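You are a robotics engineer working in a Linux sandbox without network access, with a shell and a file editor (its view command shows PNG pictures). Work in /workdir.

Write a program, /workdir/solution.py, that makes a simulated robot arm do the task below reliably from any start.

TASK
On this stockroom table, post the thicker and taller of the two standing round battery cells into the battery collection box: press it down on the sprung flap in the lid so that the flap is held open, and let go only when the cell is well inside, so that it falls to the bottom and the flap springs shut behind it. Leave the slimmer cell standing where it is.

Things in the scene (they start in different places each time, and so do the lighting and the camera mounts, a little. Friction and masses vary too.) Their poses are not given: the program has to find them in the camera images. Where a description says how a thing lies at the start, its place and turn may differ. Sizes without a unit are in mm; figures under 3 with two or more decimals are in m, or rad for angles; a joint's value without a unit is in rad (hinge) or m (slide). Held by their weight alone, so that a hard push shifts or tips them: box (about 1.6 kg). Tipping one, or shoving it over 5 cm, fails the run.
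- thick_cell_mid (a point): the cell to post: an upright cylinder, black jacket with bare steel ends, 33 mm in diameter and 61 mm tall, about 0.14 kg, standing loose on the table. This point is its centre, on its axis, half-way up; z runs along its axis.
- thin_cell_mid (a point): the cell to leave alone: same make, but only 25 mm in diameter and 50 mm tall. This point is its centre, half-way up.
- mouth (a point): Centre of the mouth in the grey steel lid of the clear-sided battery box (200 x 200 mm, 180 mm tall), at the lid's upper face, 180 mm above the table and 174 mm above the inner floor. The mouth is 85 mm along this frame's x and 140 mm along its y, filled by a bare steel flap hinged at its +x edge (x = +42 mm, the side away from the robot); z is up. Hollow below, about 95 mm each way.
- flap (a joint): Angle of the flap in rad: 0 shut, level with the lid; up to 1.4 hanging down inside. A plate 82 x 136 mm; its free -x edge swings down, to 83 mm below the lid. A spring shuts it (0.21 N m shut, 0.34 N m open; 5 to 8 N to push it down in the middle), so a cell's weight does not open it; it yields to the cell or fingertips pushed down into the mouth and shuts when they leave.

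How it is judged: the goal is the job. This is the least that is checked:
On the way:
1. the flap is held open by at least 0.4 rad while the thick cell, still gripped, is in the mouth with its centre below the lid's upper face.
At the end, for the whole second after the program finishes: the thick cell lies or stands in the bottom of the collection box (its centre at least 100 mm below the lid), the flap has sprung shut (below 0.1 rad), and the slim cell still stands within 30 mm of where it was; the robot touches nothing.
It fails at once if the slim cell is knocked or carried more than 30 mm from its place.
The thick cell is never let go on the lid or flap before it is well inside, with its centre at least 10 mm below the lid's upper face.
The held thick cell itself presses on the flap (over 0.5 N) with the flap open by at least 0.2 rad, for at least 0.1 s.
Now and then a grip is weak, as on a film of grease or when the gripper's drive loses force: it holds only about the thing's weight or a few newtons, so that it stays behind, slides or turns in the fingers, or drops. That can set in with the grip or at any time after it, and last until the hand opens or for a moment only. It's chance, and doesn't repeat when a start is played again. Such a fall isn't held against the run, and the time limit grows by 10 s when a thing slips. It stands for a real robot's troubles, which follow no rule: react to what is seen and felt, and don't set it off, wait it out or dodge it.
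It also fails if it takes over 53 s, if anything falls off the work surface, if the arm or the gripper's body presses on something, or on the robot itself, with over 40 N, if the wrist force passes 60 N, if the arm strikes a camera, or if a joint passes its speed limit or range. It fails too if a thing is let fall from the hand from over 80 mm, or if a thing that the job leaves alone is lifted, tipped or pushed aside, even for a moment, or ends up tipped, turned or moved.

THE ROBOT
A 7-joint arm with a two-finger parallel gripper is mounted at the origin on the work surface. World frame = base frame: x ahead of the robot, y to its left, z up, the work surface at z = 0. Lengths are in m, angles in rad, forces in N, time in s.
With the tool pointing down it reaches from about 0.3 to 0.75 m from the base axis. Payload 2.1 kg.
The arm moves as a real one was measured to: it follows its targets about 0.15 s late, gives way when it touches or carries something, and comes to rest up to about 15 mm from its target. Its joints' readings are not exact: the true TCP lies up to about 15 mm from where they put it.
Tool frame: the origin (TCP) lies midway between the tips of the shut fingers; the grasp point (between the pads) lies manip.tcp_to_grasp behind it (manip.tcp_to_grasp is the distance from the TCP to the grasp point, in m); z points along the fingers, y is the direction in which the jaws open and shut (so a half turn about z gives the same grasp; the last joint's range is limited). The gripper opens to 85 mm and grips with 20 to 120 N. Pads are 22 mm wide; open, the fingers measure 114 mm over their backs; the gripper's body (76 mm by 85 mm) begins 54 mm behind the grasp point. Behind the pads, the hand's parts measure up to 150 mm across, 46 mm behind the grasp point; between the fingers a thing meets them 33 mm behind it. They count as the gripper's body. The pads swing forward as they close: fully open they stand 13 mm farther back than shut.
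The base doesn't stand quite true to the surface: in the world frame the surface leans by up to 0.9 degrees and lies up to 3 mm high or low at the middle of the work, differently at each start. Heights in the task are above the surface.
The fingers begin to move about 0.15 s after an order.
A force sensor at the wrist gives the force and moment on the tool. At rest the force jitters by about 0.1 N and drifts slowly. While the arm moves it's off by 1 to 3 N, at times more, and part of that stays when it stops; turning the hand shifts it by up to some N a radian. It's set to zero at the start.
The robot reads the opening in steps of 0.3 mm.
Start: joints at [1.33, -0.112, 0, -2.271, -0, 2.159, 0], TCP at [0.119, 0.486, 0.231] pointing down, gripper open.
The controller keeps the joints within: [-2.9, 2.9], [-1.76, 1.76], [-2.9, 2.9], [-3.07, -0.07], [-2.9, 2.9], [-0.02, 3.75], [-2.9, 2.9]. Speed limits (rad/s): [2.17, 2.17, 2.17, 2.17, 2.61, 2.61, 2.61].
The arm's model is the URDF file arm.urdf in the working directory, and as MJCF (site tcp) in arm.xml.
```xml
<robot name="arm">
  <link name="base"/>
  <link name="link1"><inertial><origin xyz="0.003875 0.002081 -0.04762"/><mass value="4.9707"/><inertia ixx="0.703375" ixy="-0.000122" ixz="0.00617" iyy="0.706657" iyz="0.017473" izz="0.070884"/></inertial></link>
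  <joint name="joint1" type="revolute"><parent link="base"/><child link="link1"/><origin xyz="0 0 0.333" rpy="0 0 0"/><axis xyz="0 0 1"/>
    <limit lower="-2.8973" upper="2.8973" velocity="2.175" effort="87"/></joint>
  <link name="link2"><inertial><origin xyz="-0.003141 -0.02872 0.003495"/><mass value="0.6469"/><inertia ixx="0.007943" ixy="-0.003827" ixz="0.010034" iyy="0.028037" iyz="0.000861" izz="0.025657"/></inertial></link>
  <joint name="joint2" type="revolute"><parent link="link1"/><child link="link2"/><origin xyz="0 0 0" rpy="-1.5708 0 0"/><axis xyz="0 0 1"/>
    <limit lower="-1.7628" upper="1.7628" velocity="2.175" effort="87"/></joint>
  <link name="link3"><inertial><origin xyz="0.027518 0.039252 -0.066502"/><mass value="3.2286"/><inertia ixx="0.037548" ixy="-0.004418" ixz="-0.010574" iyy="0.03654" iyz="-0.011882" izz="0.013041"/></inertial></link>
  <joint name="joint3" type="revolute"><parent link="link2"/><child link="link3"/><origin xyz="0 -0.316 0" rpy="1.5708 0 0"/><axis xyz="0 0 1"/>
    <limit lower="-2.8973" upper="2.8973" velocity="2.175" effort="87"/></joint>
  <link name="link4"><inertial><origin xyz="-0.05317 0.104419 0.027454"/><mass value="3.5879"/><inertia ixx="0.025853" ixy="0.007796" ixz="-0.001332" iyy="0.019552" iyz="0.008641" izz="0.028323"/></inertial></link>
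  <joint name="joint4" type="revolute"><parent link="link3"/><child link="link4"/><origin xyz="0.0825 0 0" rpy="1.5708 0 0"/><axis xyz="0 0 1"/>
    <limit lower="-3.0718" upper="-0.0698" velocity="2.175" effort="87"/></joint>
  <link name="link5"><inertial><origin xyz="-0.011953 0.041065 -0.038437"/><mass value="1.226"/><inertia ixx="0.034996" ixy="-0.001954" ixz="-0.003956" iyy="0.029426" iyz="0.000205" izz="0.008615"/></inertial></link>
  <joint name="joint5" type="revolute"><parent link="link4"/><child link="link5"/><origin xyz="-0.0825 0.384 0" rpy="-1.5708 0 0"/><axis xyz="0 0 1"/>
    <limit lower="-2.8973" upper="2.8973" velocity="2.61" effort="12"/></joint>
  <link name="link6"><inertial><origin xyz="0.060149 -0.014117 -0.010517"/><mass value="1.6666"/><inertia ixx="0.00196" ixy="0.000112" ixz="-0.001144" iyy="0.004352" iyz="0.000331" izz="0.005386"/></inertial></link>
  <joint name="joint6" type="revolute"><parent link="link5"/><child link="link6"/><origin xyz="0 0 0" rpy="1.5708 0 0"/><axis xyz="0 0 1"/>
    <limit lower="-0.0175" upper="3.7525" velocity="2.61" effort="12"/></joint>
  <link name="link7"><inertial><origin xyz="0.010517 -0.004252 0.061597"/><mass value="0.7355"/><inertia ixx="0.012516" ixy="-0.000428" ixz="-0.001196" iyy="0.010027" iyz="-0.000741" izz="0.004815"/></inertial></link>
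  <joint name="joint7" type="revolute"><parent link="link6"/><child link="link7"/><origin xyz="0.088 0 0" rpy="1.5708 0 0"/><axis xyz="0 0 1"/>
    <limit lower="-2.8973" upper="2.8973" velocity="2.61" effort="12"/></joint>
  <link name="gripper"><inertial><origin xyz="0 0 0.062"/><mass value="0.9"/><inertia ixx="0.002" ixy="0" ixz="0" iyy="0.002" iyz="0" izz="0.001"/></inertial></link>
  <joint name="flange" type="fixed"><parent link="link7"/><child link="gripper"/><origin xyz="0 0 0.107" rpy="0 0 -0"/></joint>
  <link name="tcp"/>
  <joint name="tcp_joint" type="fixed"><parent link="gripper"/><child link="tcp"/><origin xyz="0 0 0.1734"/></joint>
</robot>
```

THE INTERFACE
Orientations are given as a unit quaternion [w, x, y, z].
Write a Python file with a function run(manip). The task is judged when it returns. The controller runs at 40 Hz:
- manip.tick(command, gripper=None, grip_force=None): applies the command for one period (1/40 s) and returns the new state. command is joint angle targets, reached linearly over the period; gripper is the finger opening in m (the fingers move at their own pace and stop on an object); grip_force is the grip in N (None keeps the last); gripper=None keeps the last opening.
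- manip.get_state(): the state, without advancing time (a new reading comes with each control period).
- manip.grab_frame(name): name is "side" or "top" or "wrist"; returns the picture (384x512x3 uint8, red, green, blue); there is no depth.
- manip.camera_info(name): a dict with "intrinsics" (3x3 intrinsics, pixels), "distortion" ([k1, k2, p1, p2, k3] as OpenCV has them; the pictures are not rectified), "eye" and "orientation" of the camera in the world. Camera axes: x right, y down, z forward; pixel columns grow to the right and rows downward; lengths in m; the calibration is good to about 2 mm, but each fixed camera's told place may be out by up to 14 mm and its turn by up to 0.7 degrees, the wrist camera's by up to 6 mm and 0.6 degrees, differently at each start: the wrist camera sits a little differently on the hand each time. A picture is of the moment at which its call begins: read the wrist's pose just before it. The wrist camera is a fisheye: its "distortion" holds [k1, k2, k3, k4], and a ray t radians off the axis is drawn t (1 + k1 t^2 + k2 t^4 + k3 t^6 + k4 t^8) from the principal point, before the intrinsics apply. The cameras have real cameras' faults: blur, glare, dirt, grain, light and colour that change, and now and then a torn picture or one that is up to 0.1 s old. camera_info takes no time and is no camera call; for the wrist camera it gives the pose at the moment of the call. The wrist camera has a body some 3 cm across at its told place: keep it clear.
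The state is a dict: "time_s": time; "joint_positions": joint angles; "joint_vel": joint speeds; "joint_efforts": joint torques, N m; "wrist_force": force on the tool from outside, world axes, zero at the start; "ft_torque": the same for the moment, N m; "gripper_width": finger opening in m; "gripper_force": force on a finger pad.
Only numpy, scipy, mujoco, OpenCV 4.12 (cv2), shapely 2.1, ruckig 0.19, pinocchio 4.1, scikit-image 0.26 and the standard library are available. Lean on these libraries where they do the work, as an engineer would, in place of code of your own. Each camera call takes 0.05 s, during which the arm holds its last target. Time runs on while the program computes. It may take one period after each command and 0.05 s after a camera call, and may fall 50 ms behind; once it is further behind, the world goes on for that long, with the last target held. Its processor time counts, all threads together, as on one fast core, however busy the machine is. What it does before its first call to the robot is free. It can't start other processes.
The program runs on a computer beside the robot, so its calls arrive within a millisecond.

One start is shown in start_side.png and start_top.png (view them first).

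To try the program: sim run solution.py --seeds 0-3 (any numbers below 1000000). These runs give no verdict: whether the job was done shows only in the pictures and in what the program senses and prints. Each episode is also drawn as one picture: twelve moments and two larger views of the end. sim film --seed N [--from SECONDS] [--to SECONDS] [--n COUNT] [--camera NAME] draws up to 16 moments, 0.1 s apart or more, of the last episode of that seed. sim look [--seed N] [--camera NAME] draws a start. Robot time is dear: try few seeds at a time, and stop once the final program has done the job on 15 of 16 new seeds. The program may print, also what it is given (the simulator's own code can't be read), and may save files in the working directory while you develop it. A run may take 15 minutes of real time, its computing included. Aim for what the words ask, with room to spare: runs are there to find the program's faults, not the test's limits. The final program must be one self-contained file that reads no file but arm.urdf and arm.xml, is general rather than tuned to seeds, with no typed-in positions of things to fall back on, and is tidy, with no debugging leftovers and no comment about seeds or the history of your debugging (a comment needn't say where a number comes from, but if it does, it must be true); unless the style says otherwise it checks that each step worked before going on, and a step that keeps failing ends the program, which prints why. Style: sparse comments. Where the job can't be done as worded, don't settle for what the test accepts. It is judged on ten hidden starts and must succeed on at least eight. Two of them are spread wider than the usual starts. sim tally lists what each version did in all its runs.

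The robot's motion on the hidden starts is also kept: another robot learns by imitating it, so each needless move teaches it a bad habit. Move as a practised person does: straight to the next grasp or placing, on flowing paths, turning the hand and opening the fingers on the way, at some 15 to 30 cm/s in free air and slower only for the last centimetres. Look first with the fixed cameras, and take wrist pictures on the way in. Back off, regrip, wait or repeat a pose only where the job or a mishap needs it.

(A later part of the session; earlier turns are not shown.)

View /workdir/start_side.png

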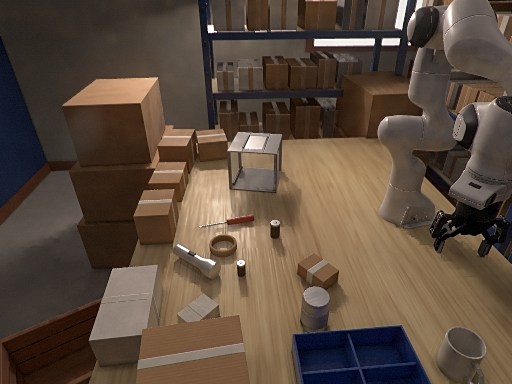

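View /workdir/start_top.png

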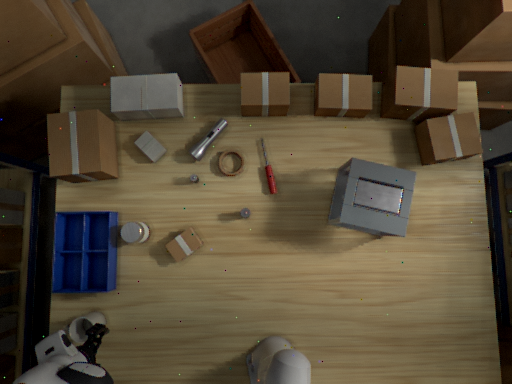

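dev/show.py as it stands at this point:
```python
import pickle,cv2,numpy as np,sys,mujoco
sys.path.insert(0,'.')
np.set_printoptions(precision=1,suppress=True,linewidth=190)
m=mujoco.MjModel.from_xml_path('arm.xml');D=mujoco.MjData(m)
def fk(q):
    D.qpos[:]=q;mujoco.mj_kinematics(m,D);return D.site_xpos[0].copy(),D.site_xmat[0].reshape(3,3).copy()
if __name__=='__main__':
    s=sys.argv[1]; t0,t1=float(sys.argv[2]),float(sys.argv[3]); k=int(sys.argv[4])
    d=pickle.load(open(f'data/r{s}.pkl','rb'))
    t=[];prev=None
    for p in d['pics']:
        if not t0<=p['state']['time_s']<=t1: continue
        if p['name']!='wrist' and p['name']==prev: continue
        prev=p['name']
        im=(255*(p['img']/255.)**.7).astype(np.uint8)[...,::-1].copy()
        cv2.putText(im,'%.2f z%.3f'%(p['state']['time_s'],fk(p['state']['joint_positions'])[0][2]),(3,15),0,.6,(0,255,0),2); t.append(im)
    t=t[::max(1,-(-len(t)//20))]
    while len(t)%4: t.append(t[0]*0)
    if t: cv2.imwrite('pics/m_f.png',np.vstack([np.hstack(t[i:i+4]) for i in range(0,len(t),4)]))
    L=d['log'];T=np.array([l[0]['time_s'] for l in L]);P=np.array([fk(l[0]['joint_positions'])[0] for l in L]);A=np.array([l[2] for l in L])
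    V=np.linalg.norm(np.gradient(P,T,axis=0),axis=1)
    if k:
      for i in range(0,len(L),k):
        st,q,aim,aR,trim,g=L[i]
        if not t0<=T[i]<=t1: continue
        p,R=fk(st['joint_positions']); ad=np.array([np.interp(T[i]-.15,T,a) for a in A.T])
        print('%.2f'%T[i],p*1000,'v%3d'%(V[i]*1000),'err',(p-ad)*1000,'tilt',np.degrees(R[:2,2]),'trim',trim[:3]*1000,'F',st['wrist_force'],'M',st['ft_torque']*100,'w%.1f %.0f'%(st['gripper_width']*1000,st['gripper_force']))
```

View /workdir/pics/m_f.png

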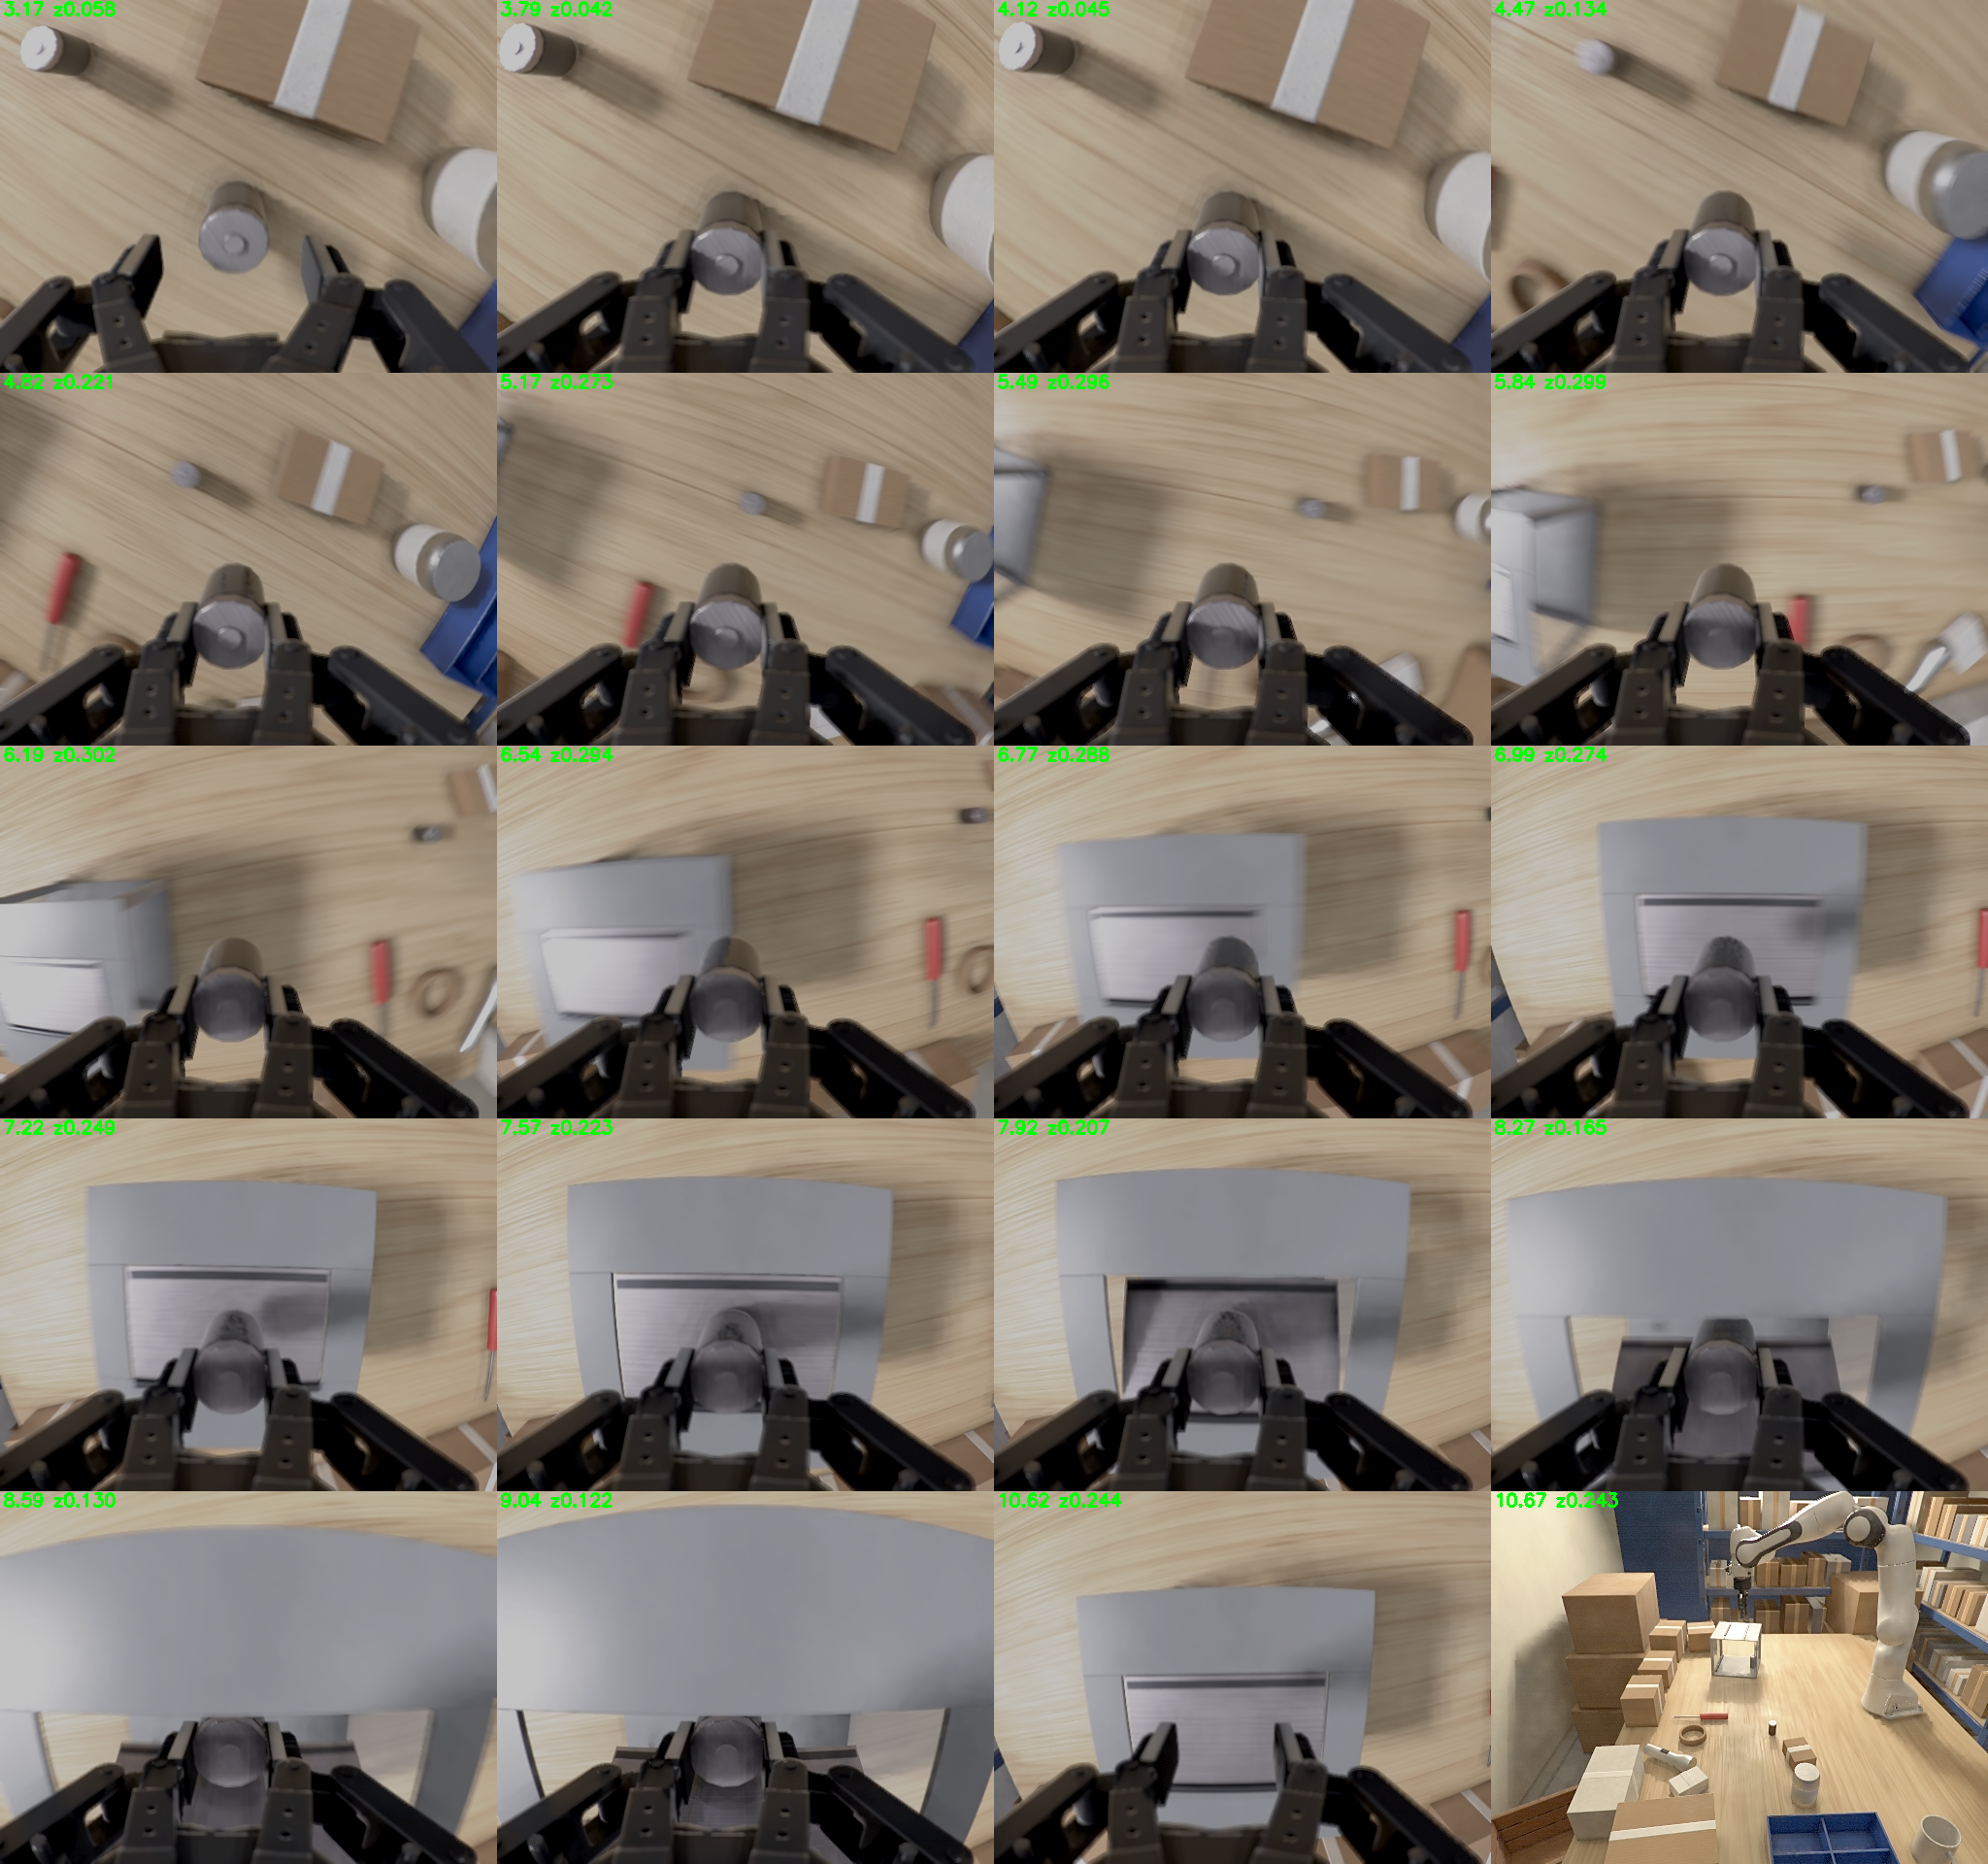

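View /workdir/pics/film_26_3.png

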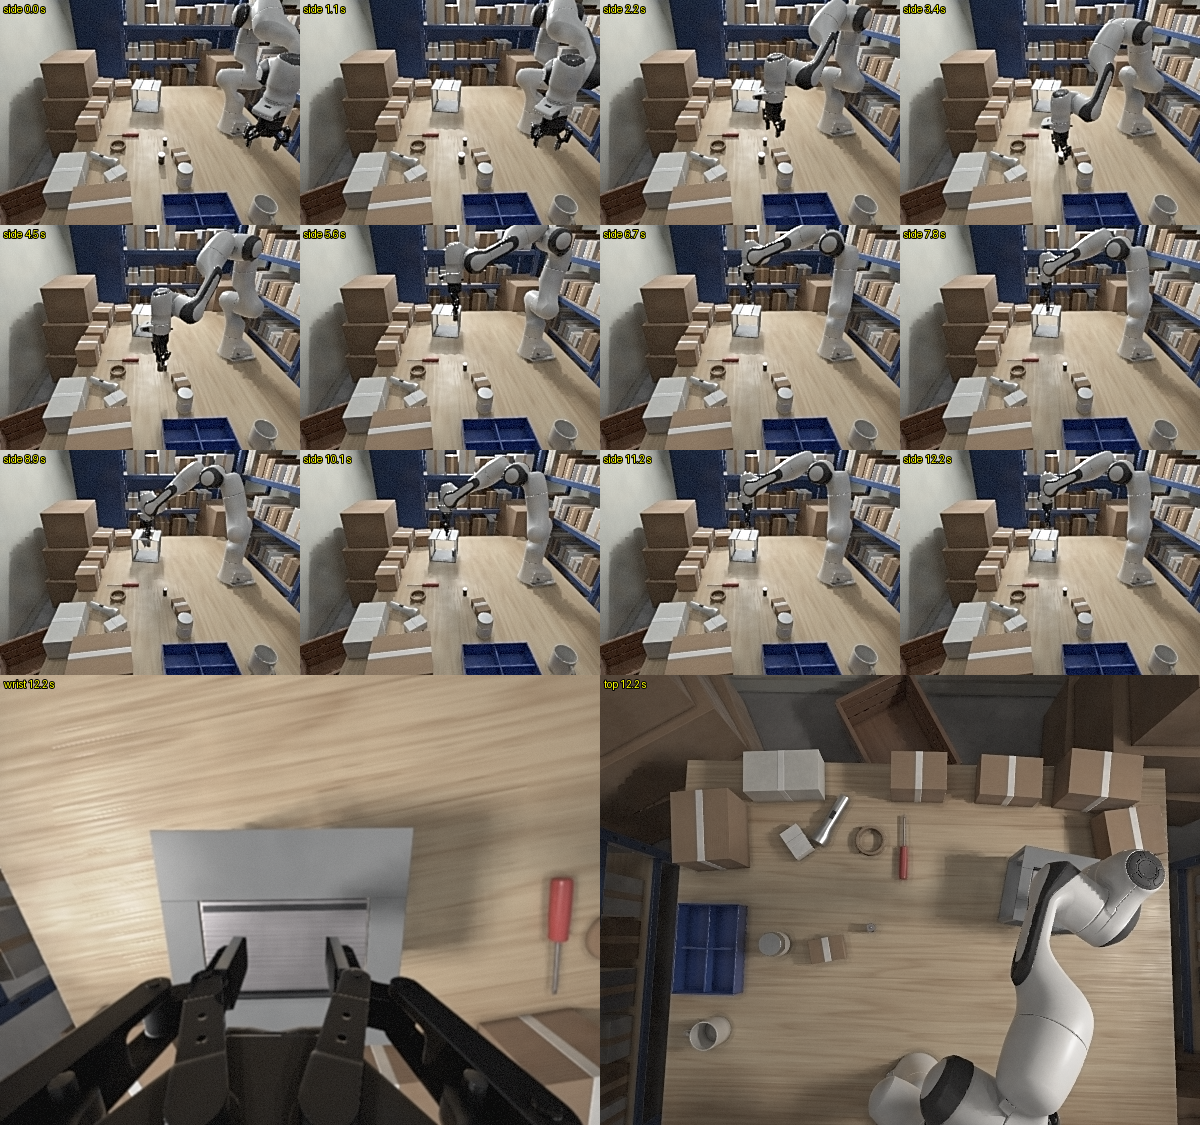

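```bash
cd /workdir; sim film --seed 3 --from 8.9 --to 10.5 --n 12 --camera wrist; cat > dev/end.py <<'E'
import pickle,cv2,numpy as np,sys
sys.path.insert(0,'.')
t=[]
for s in sys.argv[1:]:
    d=pickle.load(open(f'data/r{s}.pkl','rb'))
    S=[p for p in d['pics'] if p['name']=='side']; W=[p for p in d['pics'] if p['name']=='wrist']
    f=lambda p:cv2.resize(p['img'][115:335,170:350,::-1],None,fx=2.5,fy=2.5,interpolation=cv2.INTER_CUBIC)
    im=np.hstack([f(S[0]),f(S[-1])]); w=cv2.resize(W[-1]['img'][...,::-1],(200,150)); im[-150:,:200]=w
    cv2.putText(im,s,(3,20),0,.8,(0,255,0),2); t.append(im)
while len(t)%2: t.append(t[0]*0)
cv2.imwrite('pics/m_e.png',np.vstack([np.hstack(t[i:i+2]) for i in range(0,len(t),2)]))
E
python3 dev/end.py 3 4; ls -t pics | head -3
```

View /workdir/pics/m_e.png

```text
picture: /workdir/pics/part_0_3.png
m_e.png
part_0_3.png
m_f.png
```

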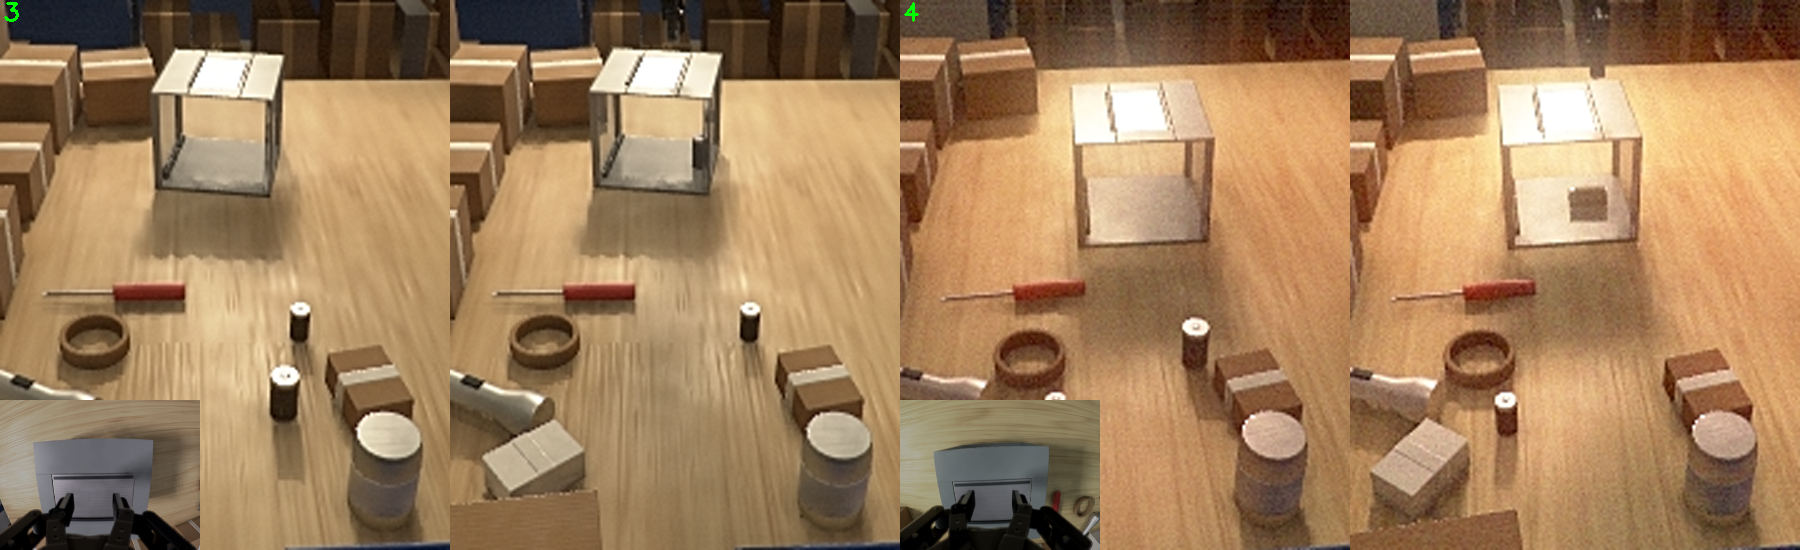

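View /workdir/pics/part_0_3.png

```bash
cd /workdir; python3 dev/show.py 4 7 9.6 2; sim film --seed 3 --from 8.9 --to 9.7 --n 8 --camera side; sim tally
```

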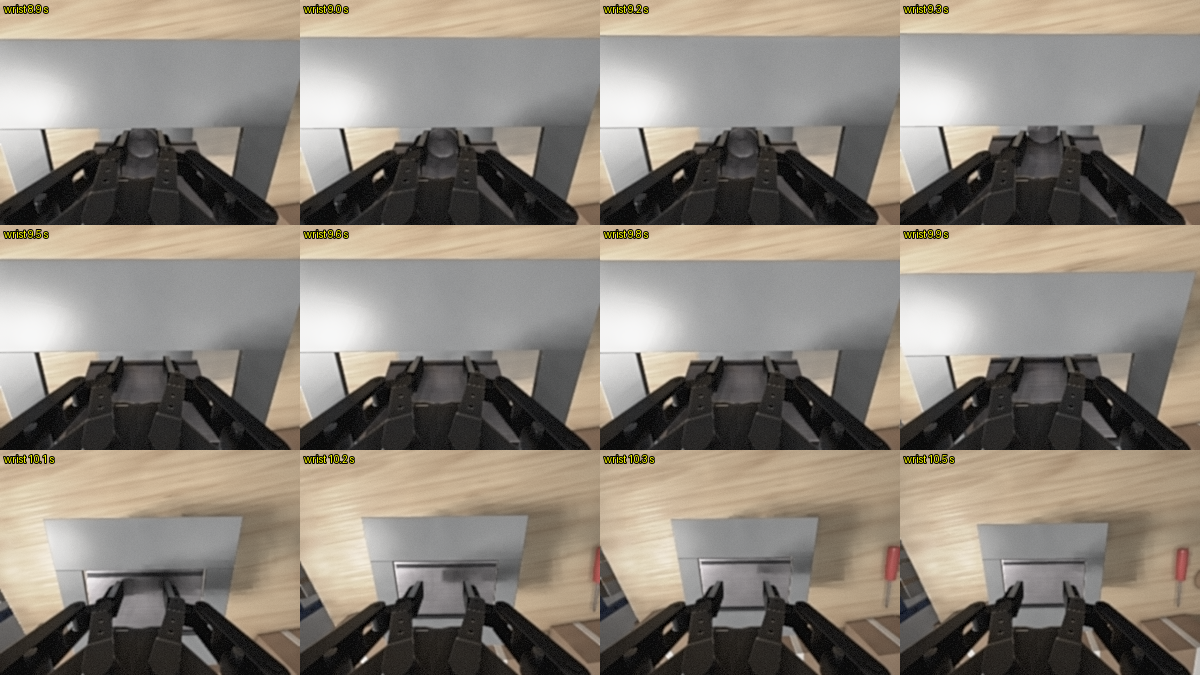

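```text
7.08 [ 483.9 -164.4  240.2] v 33 err [ 4.2  2.4 -0.5] tilt [-1.1 -0.2] trim [ 6.5 -0.4  4.7] F [ 0.5  0.9 -2.4] M [-1.3 -0.9 -0.1] w30.5 90
7.13 [ 484.2 -164.8  238.9] v 26 err [4.5 2.  1.1] tilt [-1.1 -0.2] trim [ 5.8 -0.8  4.8] F [ 0.8  0.7 -1.3] M [-0.4  0.7 -1.2] w30.5 90
7.18 [ 484.2 -165.4  237.5] v 40 err [4.5 1.6 1.9] tilt [-1.  -0.2] trim [ 5.1 -1.   4.8] F [ 1.   0.9 -0.5] M [ 3.3 -1.5 -0.3] w30.5 90
7.23 [ 483.7 -166.3  235.1] v 63 err [4.  1.1 2.9] tilt [-0.9 -0.3] trim [ 4.5 -1.2  4.8] F [ 0.3  0.8 -0.6] M [ 5.2  0.7 -0.9] w30.5 90
7.28 [ 482.7 -167.6  231.9] v 79 err [3.  1.1 4. ] tilt [-0.8 -0.3] trim [ 3.9 -1.3  4.4] F [ 1.1  1.1 -0.6] M [ 3.4  2.7 -0.5] w30.5 90
7.33 [ 481.5 -169.2  228.3] v 81 err [1.8 0.8 3.4] tilt [-0.7 -0.3] trim [ 3.5 -1.5  4. ] F [ 1.   1.2 -0.7] M [-1.6  6.4 -1. ] w30.5 90
7.43 [ 480.2 -171.7  222.1] v 40 err [ 0.5 -1.2  3.2] tilt [-0.3 -0.4] trim [ 3.3 -1.5  3.7] F [-0.7  1.8  4.6] M [31.6 19.6 -0.3] w30.5 90
7.48 [ 480.3 -171.9  220.5] v 29 err [ 0.6 -1.4  7.5] tilt [-0.2 -0.4] trim [ 3.3 -1.3  3.4] F [-1.1  1.4  6.4] M [31.8 33.2  0. ] w30.5 90
7.53 [ 480.3 -171.8  218.9] v 39 err [ 0.6 -1.3  8.5] tilt [-0.  -0.5] trim [ 3.2 -1.1  3. ] F [-0.3  1.7  6.6] M [24.1 22.7  0.1] w30.5 90
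7.58 [ 480.5 -171.7  216.5] v 56 err [ 0.8 -1.2  9.5] tilt [ 0.2 -0.5] trim [ 3.1 -0.9  2.4] F [-0.5  0.9  7.1] M [ 8.5 12.2  0.7] w30.5 90
7.63 [ 480.4 -171.6  213.2] v 81 err [ 0.7 -1.2 10.6] tilt [ 0.4 -0.6] trim [ 3.  -0.7  1.6] F [-0.9  1.6  7.6] M [ 1.  31.3  0.3] w30.5 90
7.68 [ 479.6 -171.5  208.5] v110 err [-0.1 -1.  10.8] tilt [ 0.4 -0.5] trim [ 2.9 -0.5  0.8] F [-0.8  1.   7.6] M [-0.1 57.8  0.2] w30.5 90
7.78 [ 476.1 -170.8  195.2] v153 err [-3.6 -0.3  7.5] tilt [-0.1 -0.3] trim [ 3.1 -0.4  0.2] F [-2.4  0.1  4.9] M [ 2.6 94.6  0.2] w30.5 90
7.83 [ 474.3 -170.5  187.7] v149 err [-5.4 -0.   7.6] tilt [-0.4 -0.2] trim [ 3.7 -0.4 -0.4] F [-2.4  0.8  2.5] M [  1.2 103.4   1.1] w30.5 90
7.88 [ 473.4 -170.3  180.5] v141 err [-6.4  0.2  3.7] tilt [-0.6 -0.1] trim [ 4.6 -0.4 -0.6] F [-0.6  1.   3.2] M [  0.8 106.    0.4] w30.5 90
7.93 [ 473.  -170.1  173.7] v132 err [-6.7  0.4  1.1] tilt [-0.7 -0. ] trim [ 5.5 -0.4 -0.7] F [-3.2  2.1  1.7] M [ -0.3 106.2   0. ] w30.5 90
7.98 [ 473.3 -170.   167.3] v123 err [-6.4  0.5 -0.3] tilt [-0.7  0. ] trim [ 6.5 -0.5 -0.7] F [-3.3  2.1  1.2] M [  3.4 105.    1.3] w30.5 90
8.03 [ 473.9 -170.   161.4] v114 err [-5.8  0.5 -1.2] tilt [-0.7  0.1] trim [ 7.5 -0.6 -0.7] F [-2.7  1.5  2.1] M [  2.4 104.    2.1] w30.5 90
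8.13 [ 475.9 -170.3  150.9] v 97 err [-3.8  0.1 -2.3] tilt [-0.6  0.1] trim [ 8.2 -0.6 -0.5] F [-3.   0.4  0.2] M [ 2.5 99.4  1.7] w30.5 90
8.18 [ 476.4 -170.5  146.3] v 90 err [-3.4  0.  -1.3] tilt [-0.6  0.2] trim [ 8.8 -0.6 -0.3] F [-3.3 -0.6 -0.7] M [ -2.4 122.1   1.8] w30.5 90
8.23 [ 476.4 -170.4  141.9] v 85 err [-3.3  0.1 -3.1] tilt [-0.7  0.2] trim [ 9.3 -0.6  0.1] F [-2.9  0.8 -0.2] M [  0.2 121.9   1.8] w30.5 90
8.28 [ 476.6 -170.4  137.8] v 75 err [-3.1  0.1 -3.9] tilt [-0.7  0.2] trim [ 9.8 -0.7  0.6] F [-3.3  1.3 -0.3] M [  0.2 121.5   1.2] w30.5 90
8.33 [ 477.  -170.5  134.4] v 59 err [-2.7 -0.  -4. ] tilt [-0.7  0.2] trim [10.2 -0.7  1.1] F [-3.9  1.8 -1.5] M [  0.5 122.4   2.3] w30.5 90
8.38 [ 477.6 -170.7  132. ] v 41 err [-2.1 -0.2 -4.3] tilt [-0.6  0.2] trim [10.6 -0.7  1.6] F [-4.4  1.  -1.5] M [  3.3 119.4   1.5] w30.5 90
8.48 [ 479.  -171.1  129.5] v 20 err [-0.7 -0.6 -3.8] tilt [-0.4  0.2] trim [10.8 -0.6  2.2] F [-4.2  1.2 -0.5] M [  4.  119.1   2.2] w30.5 90
8.53 [ 479.3 -171.2  128.7] v 15 err [-0.4 -0.7 -1.4] tilt [-0.3  0.1] trim [10.9 -0.5  2.6] F [-4.2  0.8 -0.7] M [  3.5 117.5   0.7] w30.5 90
8.58 [ 479.6 -171.3  128. ] v 14 err [-0.1 -0.8 -1. ] tilt [-0.2  0.1] trim [11.  -0.4  3. ] F [-4.   0.5 -0.8] M [  0.6 119.8   2.1] w30.5 90
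8.63 [ 479.7 -171.3  127.4] v 10 err [-0.  -0.8 -0.4] tilt [-0.1  0.1] trim [11.  -0.3  3.2] F [-3.9  0.6 -1.1] M [ -0.  119.9   1.7] w30.5 90
8.68 [ 479.7 -171.3  127.1] v  3 err [ 0.  -0.8 -0.3] tilt [-0.1  0.1] trim [11.  -0.2  3.3] F [-3.5  0.9 -0.8] M [  2.3 119.1   1.8] w30.5 90
8.73 [ 479.8 -171.3  127. ] v  1 err [ 0.1 -0.9 -0.3] tilt [-0.   0.1] trim [11.  -0.   3.3] F [-3.6  1.  -0.9] M [  8.5 120.7   1.3] w30.5 90
8.83 [ 479.8 -171.4  127. ] v  0 err [ 0.1 -0.9 -0.4] tilt [-0.   0.1] trim [10.9  0.1  3.4] F [-3.8  1.1 -0.7] M [ 10.  122.6   1.6] w30.5 90
8.88 [ 479.9 -171.3  127. ] v  0 err [ 0.1 -0.9 -0.4] tilt [-0.   0.1] trim [10.9  0.2  3.4] F [-3.8  1.1 -0.7] M [ 10.1 122.7   1.9] w30.5 90
8.93 [ 479.8 -171.4  127. ] v  0 err [ 0.1 -0.9 -0.4] tilt [-0.   0.1] trim [10.9  0.3  3.5] F [-3.7  1.1 -0.8] M [ 10.7 122.5   2.2] w30.5 90
8.98 [ 480.6 -171.5  127.2] v 30 err [ 0.9 -1.  -0.2] tilt [0.1 0. ] trim [10.9  0.5  3.5] F [ 0.4  1.2 -0.9] M [ 3.1 16.1 -0.8] w36.3 0
9.03 [ 481.5 -171.   127.5] v 26 err [ 1.7 -0.5  0.1] tilt [0.3 0.1] trim [10.7  0.6  3.5] F [-3.8  4.4  1.8] M [103.6 120.8  -7.5] w43.7 2
9.08 [ 481.9 -170.1  127.5] v  5 err [2.1 0.4 0.2] tilt [0.3 0.1] trim [10.4  0.6  3.5] F [-4.1  1.   1.8] M [-12.1 127.2  -7.7] w46.0 2
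9.13 [ 481.9 -170.1  127.5] v  0 err [2.2 0.4 0.2] tilt [0.4 0.1] trim [10.1  0.6  3.5] F [-3.6  1.2  2.4] M [  9.8 117.3  -7.7] w46.0 2
9.18 [ 481.9 -170.1  127.5] v  0 err [2.2 0.4 0.2] tilt [0.3 0.1] trim [9.8 0.5 3.5] F [-4.1  1.4  2.3] M [ 16.7 119.3  -7.4] w46.0 2
9.23 [ 481.9 -170.1  127.5] v  0 err [2.2 0.4 0.2] tilt [0.4 0.1] trim [9.4 0.5 3.4] F [-3.6  1.2  2.3] M [ 13.6 117.5  -6.5] w46.0 2
9.28 [ 481.9 -170.1  127.5] v  0 err [2.2 0.4 0.2] tilt [0.4 0.1] trim [9.1 0.4 3.4] F [-3.6  1.4  1.9] M [  7.7 115.6  -6.7] w46.0 2
9.33 [ 481.9 -170.1  127.5] v  0 err [2.2 0.4 0.2] tilt [0.4 0.1] trim [8.8 0.4 3.4] F [-3.6  1.3  2.2] M [  7.4 116.   -6.8] w46.0 2
9.38 [ 481.9 -170.1  127.6] v  3 err [2.2 0.4 0.1] tilt [0.4 0.1] trim [8.4 0.3 3.4] F [-4.   1.3  2. ] M [ 11.9 119.   -7.3] w46.0 2
9.43 [ 482.  -170.2  127.9] v 11 err [ 2.3  0.3 -0.8] tilt [0.4 0.1] trim [8.1 0.3 3.4] F [-5.6  1.7 -0.5] M [ 17.  160.9 -10. ] w46.0 2
9.48 [ 482.4 -170.3  128.8] v 31 err [ 2.7  0.2 -3.1] tilt [0.5 0. ] trim [7.8 0.2 3.4] F [-5.2  1.4 -1. ] M [ 10.8 167.   -5.6] w46.0 2
9.53 [ 483.1 -170.6  131. ] v 67 err [ 3.4 -0.1 -6.4] tilt [ 0.7 -0. ] trim [7.3 0.2 3.6] F [-5.5  0.8 -1.7] M [  1.9 173.    1.3] w46.0 2
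9.58 [ 483.8 -170.8  135.6] v122 err [ 4.1 -0.3 -9.8] tilt [ 0.9 -0.1] trim [6.8 0.2 3.8] F [-5.4  0.9 -1.3] M [  0.  168.    0.8] w46.0 2
picture: /workdir/pics/part_1_3.png
version 1, dev/probe.py: 2 runs, on seeds 0-1; peak wrist force 0 N, highest fall 0 mm, largest shift of a thing to be left alone 0 mm
version 2, dev/probe.py: 18 runs, on seeds 2-19; peak wrist force 0 N, highest fall 0 mm, largest shift of a thing to be left alone 0 mm
version 3, dev/fly.py: 4 runs, on seeds 3-6; peak wrist force 2 N, highest fall 0 mm, largest shift of a thing to be left alone 0 mm
version 4, dev/cur.py: 2 runs, on seeds 3-4; peak wrist force 7 N, highest fall 50 mm, largest shift of a thing to be left alone 0 mm
The program as it stands hasn't run.
```

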